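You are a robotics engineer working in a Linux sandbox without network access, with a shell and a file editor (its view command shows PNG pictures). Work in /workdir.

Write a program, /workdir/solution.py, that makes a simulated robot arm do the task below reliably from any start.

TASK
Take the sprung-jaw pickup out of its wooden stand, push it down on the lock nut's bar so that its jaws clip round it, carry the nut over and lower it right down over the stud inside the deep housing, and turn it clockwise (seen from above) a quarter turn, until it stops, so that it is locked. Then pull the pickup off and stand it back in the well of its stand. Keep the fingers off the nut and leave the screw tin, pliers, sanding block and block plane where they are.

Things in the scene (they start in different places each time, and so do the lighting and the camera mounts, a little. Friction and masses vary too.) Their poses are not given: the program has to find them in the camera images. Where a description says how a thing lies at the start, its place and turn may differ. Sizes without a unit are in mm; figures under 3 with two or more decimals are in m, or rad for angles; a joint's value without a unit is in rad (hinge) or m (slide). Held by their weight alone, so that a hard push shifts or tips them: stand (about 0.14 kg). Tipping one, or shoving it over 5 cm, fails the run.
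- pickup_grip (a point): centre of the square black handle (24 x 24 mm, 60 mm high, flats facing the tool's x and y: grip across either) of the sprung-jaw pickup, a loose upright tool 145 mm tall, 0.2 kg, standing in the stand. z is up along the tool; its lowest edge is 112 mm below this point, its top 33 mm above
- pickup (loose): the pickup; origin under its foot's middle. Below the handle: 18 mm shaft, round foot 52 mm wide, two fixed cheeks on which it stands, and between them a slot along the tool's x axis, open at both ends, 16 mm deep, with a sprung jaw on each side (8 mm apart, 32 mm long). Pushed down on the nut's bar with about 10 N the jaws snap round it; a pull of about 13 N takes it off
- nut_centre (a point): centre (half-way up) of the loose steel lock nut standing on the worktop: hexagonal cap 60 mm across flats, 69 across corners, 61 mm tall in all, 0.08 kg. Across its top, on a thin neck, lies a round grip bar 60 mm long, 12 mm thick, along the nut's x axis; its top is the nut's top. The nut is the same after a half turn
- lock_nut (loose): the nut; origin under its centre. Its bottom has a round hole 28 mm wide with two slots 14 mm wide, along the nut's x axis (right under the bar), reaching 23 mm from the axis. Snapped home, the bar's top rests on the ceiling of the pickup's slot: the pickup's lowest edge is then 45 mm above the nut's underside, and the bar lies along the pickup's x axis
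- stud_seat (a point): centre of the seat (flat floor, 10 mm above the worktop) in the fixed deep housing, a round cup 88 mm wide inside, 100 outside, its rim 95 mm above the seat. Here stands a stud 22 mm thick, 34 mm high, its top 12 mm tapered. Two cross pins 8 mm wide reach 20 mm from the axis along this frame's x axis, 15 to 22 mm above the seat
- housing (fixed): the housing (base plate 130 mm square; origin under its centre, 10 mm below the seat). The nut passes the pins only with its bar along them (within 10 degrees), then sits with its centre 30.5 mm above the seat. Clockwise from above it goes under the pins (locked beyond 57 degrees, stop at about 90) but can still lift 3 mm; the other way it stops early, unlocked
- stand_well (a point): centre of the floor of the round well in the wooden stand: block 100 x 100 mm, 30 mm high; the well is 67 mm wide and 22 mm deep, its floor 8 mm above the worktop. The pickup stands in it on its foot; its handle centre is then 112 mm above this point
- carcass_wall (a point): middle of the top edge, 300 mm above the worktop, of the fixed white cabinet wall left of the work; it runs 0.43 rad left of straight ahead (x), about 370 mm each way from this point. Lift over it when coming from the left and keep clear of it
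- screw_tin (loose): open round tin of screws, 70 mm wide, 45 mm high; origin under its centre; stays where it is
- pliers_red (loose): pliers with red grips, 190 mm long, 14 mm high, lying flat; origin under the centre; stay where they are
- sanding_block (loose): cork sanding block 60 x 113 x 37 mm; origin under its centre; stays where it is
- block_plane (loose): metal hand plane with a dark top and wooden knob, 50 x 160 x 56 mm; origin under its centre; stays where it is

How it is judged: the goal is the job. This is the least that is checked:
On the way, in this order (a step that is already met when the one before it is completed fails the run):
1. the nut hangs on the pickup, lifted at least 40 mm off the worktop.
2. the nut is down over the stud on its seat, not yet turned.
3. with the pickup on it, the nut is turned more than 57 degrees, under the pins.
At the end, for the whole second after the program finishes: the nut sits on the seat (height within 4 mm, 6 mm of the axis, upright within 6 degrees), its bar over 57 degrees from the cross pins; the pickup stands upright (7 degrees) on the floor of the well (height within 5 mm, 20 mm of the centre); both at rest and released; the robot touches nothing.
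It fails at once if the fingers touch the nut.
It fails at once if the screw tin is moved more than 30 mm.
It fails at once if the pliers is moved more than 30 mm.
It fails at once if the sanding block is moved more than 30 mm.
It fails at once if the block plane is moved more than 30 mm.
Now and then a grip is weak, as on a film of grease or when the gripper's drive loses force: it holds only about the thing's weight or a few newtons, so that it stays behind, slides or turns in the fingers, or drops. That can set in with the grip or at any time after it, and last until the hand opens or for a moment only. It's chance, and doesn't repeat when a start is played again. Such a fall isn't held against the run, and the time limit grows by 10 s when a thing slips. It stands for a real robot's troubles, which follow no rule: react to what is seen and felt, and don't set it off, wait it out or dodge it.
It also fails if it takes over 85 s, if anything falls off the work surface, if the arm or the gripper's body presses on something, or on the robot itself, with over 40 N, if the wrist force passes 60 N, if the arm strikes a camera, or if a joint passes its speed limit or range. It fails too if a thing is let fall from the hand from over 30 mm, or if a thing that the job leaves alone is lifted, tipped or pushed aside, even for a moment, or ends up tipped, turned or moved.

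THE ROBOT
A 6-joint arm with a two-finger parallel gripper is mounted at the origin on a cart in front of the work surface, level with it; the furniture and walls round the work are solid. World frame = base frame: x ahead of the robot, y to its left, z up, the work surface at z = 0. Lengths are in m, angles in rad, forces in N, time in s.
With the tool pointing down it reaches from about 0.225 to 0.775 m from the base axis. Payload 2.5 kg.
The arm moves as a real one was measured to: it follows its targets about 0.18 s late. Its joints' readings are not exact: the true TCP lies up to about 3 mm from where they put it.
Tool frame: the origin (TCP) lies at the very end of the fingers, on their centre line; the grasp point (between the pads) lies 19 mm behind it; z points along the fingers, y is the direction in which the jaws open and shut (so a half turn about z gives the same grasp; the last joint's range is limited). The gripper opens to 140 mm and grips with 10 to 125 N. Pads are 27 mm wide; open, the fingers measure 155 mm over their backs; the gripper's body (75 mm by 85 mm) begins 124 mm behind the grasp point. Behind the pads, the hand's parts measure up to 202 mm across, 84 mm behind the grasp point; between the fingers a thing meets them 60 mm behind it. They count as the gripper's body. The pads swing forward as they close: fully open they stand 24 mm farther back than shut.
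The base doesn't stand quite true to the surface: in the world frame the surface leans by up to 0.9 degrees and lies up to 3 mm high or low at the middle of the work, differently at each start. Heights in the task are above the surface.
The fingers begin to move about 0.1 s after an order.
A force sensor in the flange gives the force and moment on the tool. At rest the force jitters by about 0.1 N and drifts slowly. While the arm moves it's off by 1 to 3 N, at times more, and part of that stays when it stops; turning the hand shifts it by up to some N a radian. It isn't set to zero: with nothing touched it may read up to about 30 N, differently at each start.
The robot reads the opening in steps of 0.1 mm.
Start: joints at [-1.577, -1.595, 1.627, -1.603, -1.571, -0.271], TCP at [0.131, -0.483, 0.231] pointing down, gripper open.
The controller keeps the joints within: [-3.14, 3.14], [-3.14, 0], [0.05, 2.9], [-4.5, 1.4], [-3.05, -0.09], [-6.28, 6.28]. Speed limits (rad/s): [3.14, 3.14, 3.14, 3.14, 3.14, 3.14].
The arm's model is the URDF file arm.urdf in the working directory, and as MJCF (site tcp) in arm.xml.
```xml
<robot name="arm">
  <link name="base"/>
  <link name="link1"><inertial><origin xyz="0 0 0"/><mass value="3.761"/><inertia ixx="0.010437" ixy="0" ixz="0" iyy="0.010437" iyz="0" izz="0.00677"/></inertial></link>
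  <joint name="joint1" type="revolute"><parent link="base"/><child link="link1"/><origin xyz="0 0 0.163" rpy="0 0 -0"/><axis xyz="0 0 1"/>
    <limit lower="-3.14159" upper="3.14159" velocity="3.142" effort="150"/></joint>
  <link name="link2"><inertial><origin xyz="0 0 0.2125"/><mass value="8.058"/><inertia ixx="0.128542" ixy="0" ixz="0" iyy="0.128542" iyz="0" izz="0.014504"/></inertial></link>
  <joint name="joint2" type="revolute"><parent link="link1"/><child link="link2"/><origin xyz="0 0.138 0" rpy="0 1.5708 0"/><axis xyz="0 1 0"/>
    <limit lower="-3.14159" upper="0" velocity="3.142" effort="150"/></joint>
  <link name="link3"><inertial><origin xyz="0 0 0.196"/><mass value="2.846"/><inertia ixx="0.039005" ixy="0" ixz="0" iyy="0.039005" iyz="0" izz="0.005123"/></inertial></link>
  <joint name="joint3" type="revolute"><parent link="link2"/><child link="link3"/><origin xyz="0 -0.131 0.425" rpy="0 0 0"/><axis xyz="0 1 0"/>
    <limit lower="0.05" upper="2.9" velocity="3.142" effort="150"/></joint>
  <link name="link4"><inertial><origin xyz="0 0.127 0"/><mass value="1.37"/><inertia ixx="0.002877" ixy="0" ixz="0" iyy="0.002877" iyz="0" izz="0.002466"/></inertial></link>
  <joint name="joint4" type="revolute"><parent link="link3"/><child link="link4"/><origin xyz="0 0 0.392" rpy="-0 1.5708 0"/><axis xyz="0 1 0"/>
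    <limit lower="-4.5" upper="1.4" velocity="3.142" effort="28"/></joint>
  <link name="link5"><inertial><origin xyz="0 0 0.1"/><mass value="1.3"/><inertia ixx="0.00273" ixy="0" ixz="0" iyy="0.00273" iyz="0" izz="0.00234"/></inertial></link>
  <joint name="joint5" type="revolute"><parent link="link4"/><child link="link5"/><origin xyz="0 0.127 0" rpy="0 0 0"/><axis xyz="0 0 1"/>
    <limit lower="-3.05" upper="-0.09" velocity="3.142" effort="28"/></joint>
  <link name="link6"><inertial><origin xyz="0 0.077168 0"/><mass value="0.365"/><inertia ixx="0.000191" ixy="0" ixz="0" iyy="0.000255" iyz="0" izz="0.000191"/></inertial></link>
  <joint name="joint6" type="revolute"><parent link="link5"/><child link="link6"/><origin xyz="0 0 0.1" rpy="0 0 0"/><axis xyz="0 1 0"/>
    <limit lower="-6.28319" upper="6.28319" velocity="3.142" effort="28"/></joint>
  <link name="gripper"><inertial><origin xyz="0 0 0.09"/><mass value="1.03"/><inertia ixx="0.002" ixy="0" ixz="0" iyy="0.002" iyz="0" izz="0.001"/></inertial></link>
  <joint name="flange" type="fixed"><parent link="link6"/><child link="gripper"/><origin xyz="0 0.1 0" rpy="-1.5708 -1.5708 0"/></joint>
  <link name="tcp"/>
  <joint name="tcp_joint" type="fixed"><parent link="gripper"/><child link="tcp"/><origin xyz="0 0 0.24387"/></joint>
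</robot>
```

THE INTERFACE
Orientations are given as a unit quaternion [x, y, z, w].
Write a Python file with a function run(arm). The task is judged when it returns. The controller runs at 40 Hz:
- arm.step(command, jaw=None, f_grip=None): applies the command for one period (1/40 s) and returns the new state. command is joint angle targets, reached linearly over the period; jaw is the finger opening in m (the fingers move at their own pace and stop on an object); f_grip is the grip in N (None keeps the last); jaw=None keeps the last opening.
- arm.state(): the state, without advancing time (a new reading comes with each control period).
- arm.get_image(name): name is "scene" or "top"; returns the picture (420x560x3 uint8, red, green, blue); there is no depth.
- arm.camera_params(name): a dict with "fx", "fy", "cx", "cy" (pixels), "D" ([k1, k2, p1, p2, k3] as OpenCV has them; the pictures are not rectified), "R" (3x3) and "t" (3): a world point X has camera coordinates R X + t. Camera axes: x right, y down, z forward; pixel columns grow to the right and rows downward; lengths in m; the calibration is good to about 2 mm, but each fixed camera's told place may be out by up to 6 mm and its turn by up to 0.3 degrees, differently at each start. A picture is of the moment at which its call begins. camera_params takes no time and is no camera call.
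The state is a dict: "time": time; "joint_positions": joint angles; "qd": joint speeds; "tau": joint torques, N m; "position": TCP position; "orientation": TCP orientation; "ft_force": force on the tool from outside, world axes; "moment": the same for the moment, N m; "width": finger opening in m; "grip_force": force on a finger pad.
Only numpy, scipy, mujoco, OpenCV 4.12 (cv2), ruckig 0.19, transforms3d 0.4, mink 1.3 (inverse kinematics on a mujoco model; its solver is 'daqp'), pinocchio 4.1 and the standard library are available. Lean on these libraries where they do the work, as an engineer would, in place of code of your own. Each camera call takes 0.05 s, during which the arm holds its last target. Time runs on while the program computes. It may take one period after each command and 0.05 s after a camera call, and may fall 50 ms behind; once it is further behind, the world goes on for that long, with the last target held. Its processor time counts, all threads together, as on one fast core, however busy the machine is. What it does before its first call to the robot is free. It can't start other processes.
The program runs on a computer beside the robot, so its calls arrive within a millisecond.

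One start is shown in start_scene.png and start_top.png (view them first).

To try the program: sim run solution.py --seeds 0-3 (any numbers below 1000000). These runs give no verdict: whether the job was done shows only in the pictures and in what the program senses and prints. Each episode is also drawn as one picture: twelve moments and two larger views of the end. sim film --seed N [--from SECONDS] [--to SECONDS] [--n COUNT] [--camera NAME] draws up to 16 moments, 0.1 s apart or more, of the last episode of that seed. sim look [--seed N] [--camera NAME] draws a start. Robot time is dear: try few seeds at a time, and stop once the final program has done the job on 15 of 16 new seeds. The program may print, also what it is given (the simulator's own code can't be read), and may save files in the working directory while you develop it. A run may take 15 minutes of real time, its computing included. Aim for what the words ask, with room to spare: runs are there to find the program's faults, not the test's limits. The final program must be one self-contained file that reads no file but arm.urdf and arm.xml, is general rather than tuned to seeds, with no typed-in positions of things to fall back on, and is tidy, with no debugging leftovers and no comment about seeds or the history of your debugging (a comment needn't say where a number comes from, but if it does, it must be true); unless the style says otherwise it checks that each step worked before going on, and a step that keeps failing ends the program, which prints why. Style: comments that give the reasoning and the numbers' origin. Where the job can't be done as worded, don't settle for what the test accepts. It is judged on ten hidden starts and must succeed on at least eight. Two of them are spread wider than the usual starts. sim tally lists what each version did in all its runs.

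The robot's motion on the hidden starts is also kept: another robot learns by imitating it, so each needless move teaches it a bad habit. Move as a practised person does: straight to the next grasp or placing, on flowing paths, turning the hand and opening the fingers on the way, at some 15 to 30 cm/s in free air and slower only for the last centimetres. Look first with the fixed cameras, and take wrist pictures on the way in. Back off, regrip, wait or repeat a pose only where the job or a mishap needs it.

```bash
cd /workdir; ls -la; cat arm.xml; sim --help; nproc
```

View /workdir/start_scene.png

View /workdir/start_top.png

```text
total 728
drwxr-xr-x  3 agent agent   4096 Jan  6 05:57 .
drwxr-xr-x 23 root  root    4096 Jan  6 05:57 ..
-rw-r--r--  1 agent agent   2854 Jan  1  1970 arm.urdf
-rw-r--r--  1 agent agent   1910 Jan  1  1970 arm.xml
drwxr-xr-x  2 agent agent   4096 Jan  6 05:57 pics
-rw-r--r--  1 agent agent 308364 Jan  1  1970 start_scene.png
-rw-r--r--  1 agent agent 411047 Jan  1  1970 start_top.png
<mujoco model="arm">
  <compiler angle="radian" eulerseq="XYZ"/>
  <worldbody>
    <body name="link1" pos="0 0 0.163" euler="0 0 -0">
      <joint name="joint1" axis="0 0 1" range="-3.14159 3.14159" armature="2.92"/>
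      <inertial pos="0 0 0" mass="3.761" fullinertia="0.010437 0.010437 0.00677 0 0 0"/>
      <body name="link2" pos="0 0.138 0" euler="0 1.5708 0">
        <joint name="joint2" axis="0 1 0" range="-3.14159 0" armature="2.93"/>
        <inertial pos="0 0 0.2125" mass="8.058" fullinertia="0.128542 0.128542 0.014504 0 0 0"/>
        <body name="link3" pos="0 -0.131 0.425" euler="0 0 0">
          <joint name="joint3" axis="0 1 0" range="0.05 2.9" armature="2.59"/>
          <inertial pos="0 0 0.196" mass="2.846" fullinertia="0.039005 0.039005 0.005123 0 0 0"/>
          <body name="link4" pos="0 0 0.392" euler="-0 1.5708 0">
            <joint name="joint4" axis="0 1 0" range="-4.5 1.4" armature="0.304"/>
            <inertial pos="0 0.127 0" mass="1.37" fullinertia="0.002877 0.002877 0.002466 0 0 0"/>
            <body name="link5" pos="0 0.127 0" euler="0 0 0">
              <joint name="joint5" axis="0 0 1" range="-3.05 -0.09" armature="0.299"/>
              <inertial pos="0 0 0.1" mass="1.3" fullinertia="0.00273 0.00273 0.00234 0 0 0"/>
              <body name="link6" pos="0 0 0.1" euler="0 0 0">
                <joint name="joint6" axis="0 1 0" range="-6.28319 6.28319" armature="0.292"/>
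                <inertial pos="0 0.077168 0" mass="0.365" fullinertia="0.000191 0.000255 0.000191 0 0 0"/>
                <body name="gripper" pos="0 0.1 0" euler="-1.5708 -1.5708 0">
                  <inertial pos="0 0 0.090" mass="1.03" diaginertia="0.002 0.002 0.001"/>
                  <site name="tcp" pos="0 0 0.24387"/>
                </body>
              </body>
            </body>
          </body>
        </body>
      </body>
    </body>
  </worldbody>
</mujoco>usage: sim [-h] {run,look,film,tally} ...

positional arguments:
  {run,look,film,tally}

options:
  -h, --help            show this help message and exit
4
```

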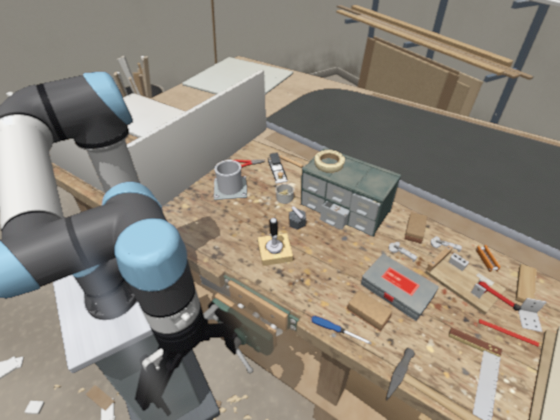

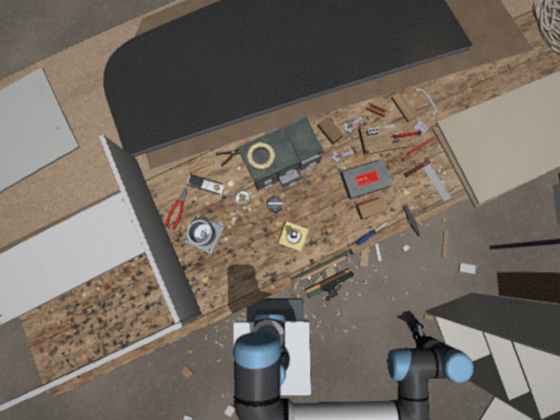

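```bash
cd /workdir; for c in run look film tally; do sim $c --help; done; ls pics; cat arm.urdf | tail -5; python3 -c "
import cv2
for n,(x,y) in (('scene',(190,130)),('top',(170,150))):
    im=cv2.imread(f'start_{n}.png')[y:y+140,x:x+160]
    cv2.imwrite(f'/tmp/z_{n}.png',cv2.resize(im,None,fx=7,fy=7,interpolation=cv2.INTER_CUBIC))
"; python3 -c "import matplotlib"; pip list 2>/dev/null
```

View /tmp/z_scene.png

View /tmp/z_top.png

```text
usage: sim run [-h] [--seeds SEEDS] [--film] program

positional arguments:
  program

options:
  -h, --help     show this help message and exit
  --seeds SEEDS
  --film
usage: sim look [-h] [--seed SEED] [--camera CAMERA]

options:
  -h, --help       show this help message and exit
  --seed SEED
  --camera CAMERA
usage: sim film [-h] [--seed SEED] [--from START] [--to STOP] [--n N]
                [--camera CAMERA]

options:
  -h, --help       show this help message and exit
  --seed SEED
  --from START
  --to STOP
  --n N
  --camera CAMERA
usage: sim tally [-h] [program]

positional arguments:
  program

options:
  -h, --help  show this help message and exit
  <link name="gripper"><inertial><origin xyz="0 0 0.09"/><mass value="1.03"/><inertia ixx="0.002" ixy="0" ixz="0" iyy="0.002" iyz="0" izz="0.001"/></inertial></link>
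  <joint name="flange" type="fixed"><parent link="link6"/><child link="gripper"/><origin xyz="0 0.1 0" rpy="-1.5708 -1.5708 0"/></joint>
  <link name="tcp"/>
  <joint name="tcp_joint" type="fixed"><parent link="gripper"/><child link="tcp"/><origin xyz="0 0 0.24387"/></joint>
</robot>
Traceback (most recent call last):
  File "<string>", line 1, in <module>
    import matplotlib
ModuleNotFoundError: No module named 'matplotlib'
```

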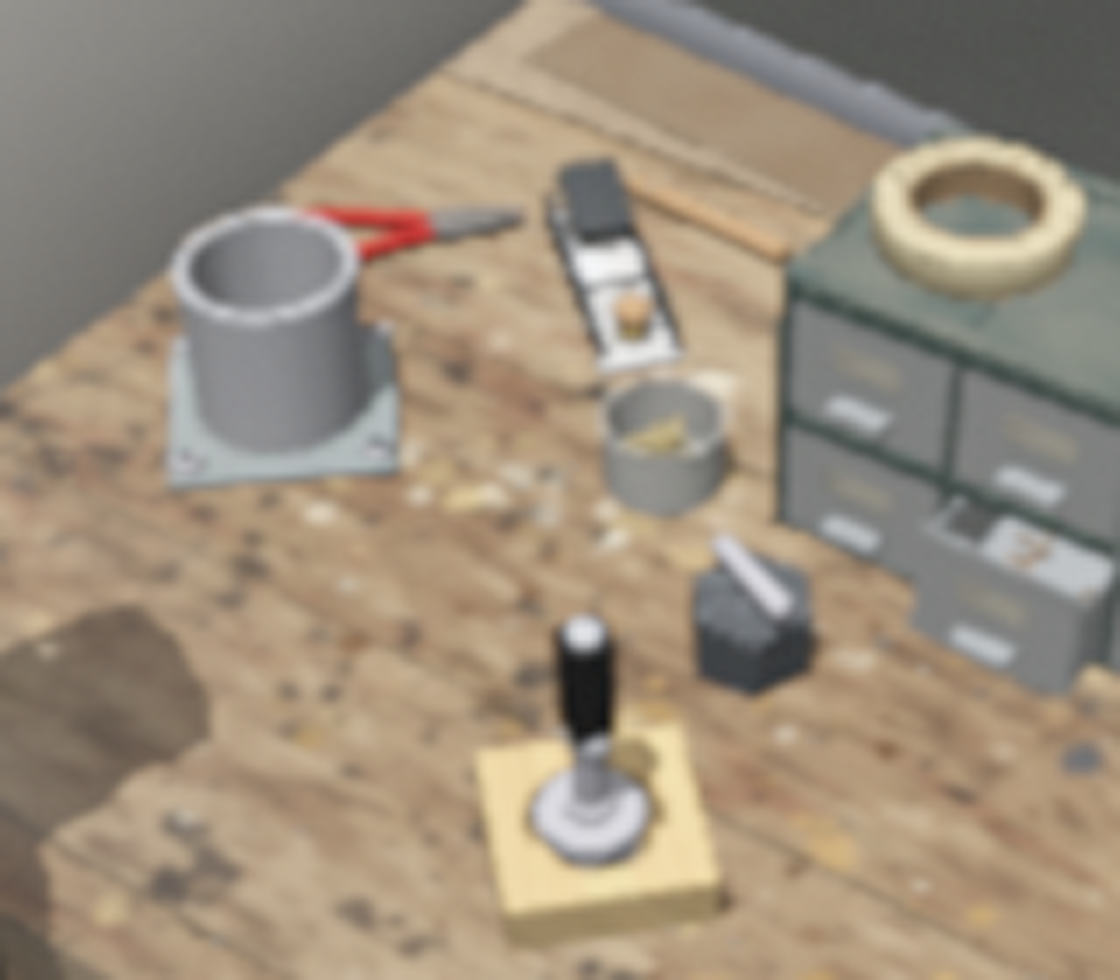

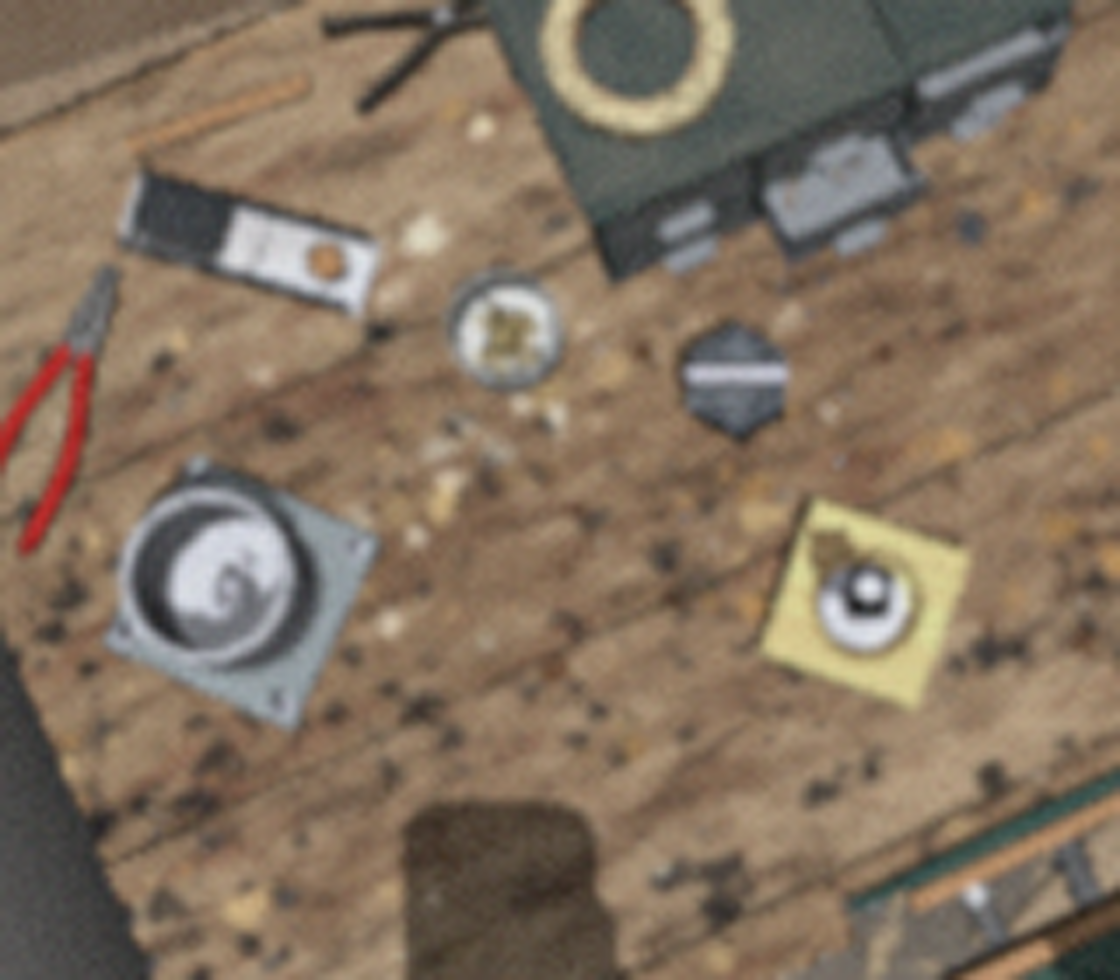

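```bash
cd /workdir; mkdir -p dev data; time sim look --seed 1; sim look --seed 1 --camera top; ls pics
cat > dev/grab.py <<'E'
import numpy as np, pickle, time, os
def run(arm):
    d={}
    for n in ('scene','top'):
        d[n]=[arm.get_image(n) for _ in range(6)]
        d[n+'_p']=arm.camera_params(n)
    d['s']=arm.state()
    print(d['scene_p'],d['top_p'],d['s'])
    k=len([f for f in os.listdir('/workdir/data') if f.startswith('g')])
    pickle.dump(d,open(f'/workdir/data/g{k:03d}.pkl','wb'))
E
time sim run dev/grab.py --seeds 0; ls data pics
```

```text
picture: /workdir/pics/look_1.png
picture: /workdir/pics/look_2.png
look_1.png
look_2.png
seed 0: ran (1.9 s)
  peaks (forces smoothed over 0.04 s; joint_speed as a share of its limit): {'wrist_N': 0.02, 'joint_speed': 0.0}
  printed:
    {'fx': 365.00140731751543, 'fy': 365.00140731751543, 'cx': 282.9674710072954, 'cy': 203.71870134101704, 'D': array([-0.00013086,  0.        ,  0.        ,  0.        ,  0.        ]), 'R': array([[ 0.84989922, -0.52608888, -0.03003019],
           [-0.36727672, -0.5505446 , -0.74967223],
           [ 0.37786127,  0.64817523, -0.66112763]]), 't': array([-0.50237285,  0.29784312,  1.08785108])} {'fx': 344.050389182129, 'fy': 344.050389182129, 'cx': 281.8709248759046, 'cy': 212.94716664025222, 'D': array([-0.06011753,  0.        ,  0.        ,  0.        ,  0.        ]), 'R': array([[ 0.00263774, -0.99997671, -0.00629528],
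           [-0.99090588, -0.00176679, -0.13454524],
           [ 0.13453098,  0.00659293, -0.99088745]]), 't': array([-0.05283256,  0.59459078,  1.42530079])} {'time': 0.6, 'joint_positions': array([-1.577304, -1.5945  ,  1.6272  , -1.603512, -1.5708  , -0.271296]), 'qd': array([-6.11819218e-04,  6.60502775e-05, -8.03796984e-04, -1.15057171e-04,
            2.67758646e-04, -2.35085824e-04]), 'tau': array([-1.14012183e-01, -2.22057917e+01, -2.37354054e+01, -2.65650352e+00,
            8.00173485e-03,  4.67781370e-04]), 'position': array([ 0.13086103, -0.48258452,  0.23120006]), 'orientation': array([ 7.94262229e-01, -6.07575107e-01,  3.25474344e-06,  7.36152794e-06]), 'ft_force': array([  8.81860761,  16.79087377, -28.33921948]), 'moment': array([ 0.58572111, -0.02301551,  0.16367008]), 'grip_force': 0.0, 'width': 0.140008}
1 run
data:
g000.pkl

pics:
look_1.png
look_2.png

real	0m51.194s
user	0m0.040s
sys	0m0.015s

real	0m49.787s
user	0m0.069s
sys	0m0.016s
```

```bash
cd /workdir; time sim run dev/grab.py --seeds 1-11 | grep -v "^    " ; ls data pics; python3 -c "
import cv2;print(cv2.imread('pics/look_1.png').shape)"
```

View /workdir/pics/look_1.png

```text
seed 1: ran (1.9 s)
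  peaks (forces smoothed over 0.04 s; joint_speed as a share of its limit): {'wrist_N': 0.03, 'joint_speed': 0.0}
  printed:
seed 2: ran (1.9 s)
  peaks (forces smoothed over 0.04 s; joint_speed as a share of its limit): {'wrist_N': 0.05, 'joint_speed': 0.0}
  printed:
seed 3: ran (1.9 s)
  peaks (forces smoothed over 0.04 s; joint_speed as a share of its limit): {'wrist_N': 0.03, 'joint_speed': 0.0}
  printed:
seed 4: ran (1.9 s)
  peaks (forces smoothed over 0.04 s; joint_speed as a share of its limit): {'wrist_N': 0.02, 'joint_speed': 0.0}
  printed:
seed 5: ran (1.9 s)
  peaks (forces smoothed over 0.04 s; joint_speed as a share of its limit): {'wrist_N': 0.03, 'joint_speed': 0.0}
  printed:
seed 6: ran (1.9 s)
  peaks (forces smoothed over 0.04 s; joint_speed as a share of its limit): {'wrist_N': 0.02, 'joint_speed': 0.0}
  printed:
seed 7: ran (1.9 s)
  peaks (forces smoothed over 0.04 s; joint_speed as a share of its limit): {'wrist_N': 0.02, 'joint_speed': 0.0}
  printed:
seed 8: ran (1.9 s)
  peaks (forces smoothed over 0.04 s; joint_speed as a share of its limit): {'wrist_N': 0.02, 'joint_speed': 0.0}
  printed:
seed 9: ran (1.9 s)
  peaks (forces smoothed over 0.04 s; joint_speed as a share of its limit): {'wrist_N': 0.03, 'joint_speed': 0.0}
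  printed:
seed 10: ran (1.9 s)
  peaks (forces smoothed over 0.04 s; joint_speed as a share of its limit): {'wrist_N': 0.03, 'joint_speed': 0.0}
  printed:
seed 11: ran (1.9 s)
  peaks (forces smoothed over 0.04 s; joint_speed as a share of its limit): {'wrist_N': 0.02, 'joint_speed': 0.0}
  printed:
11 run
data:
g000.pkl
g001.pkl
g002.pkl
g003.pkl
g004.pkl
g005.pkl
g006.pkl
g007.pkl
g008.pkl
g009.pkl
g010.pkl
g011.pkl

pics:
look_1.png
look_2.png
(420, 560, 3)

real	1m58.325s
user	0m0.074s
sys	0m0.054s
```

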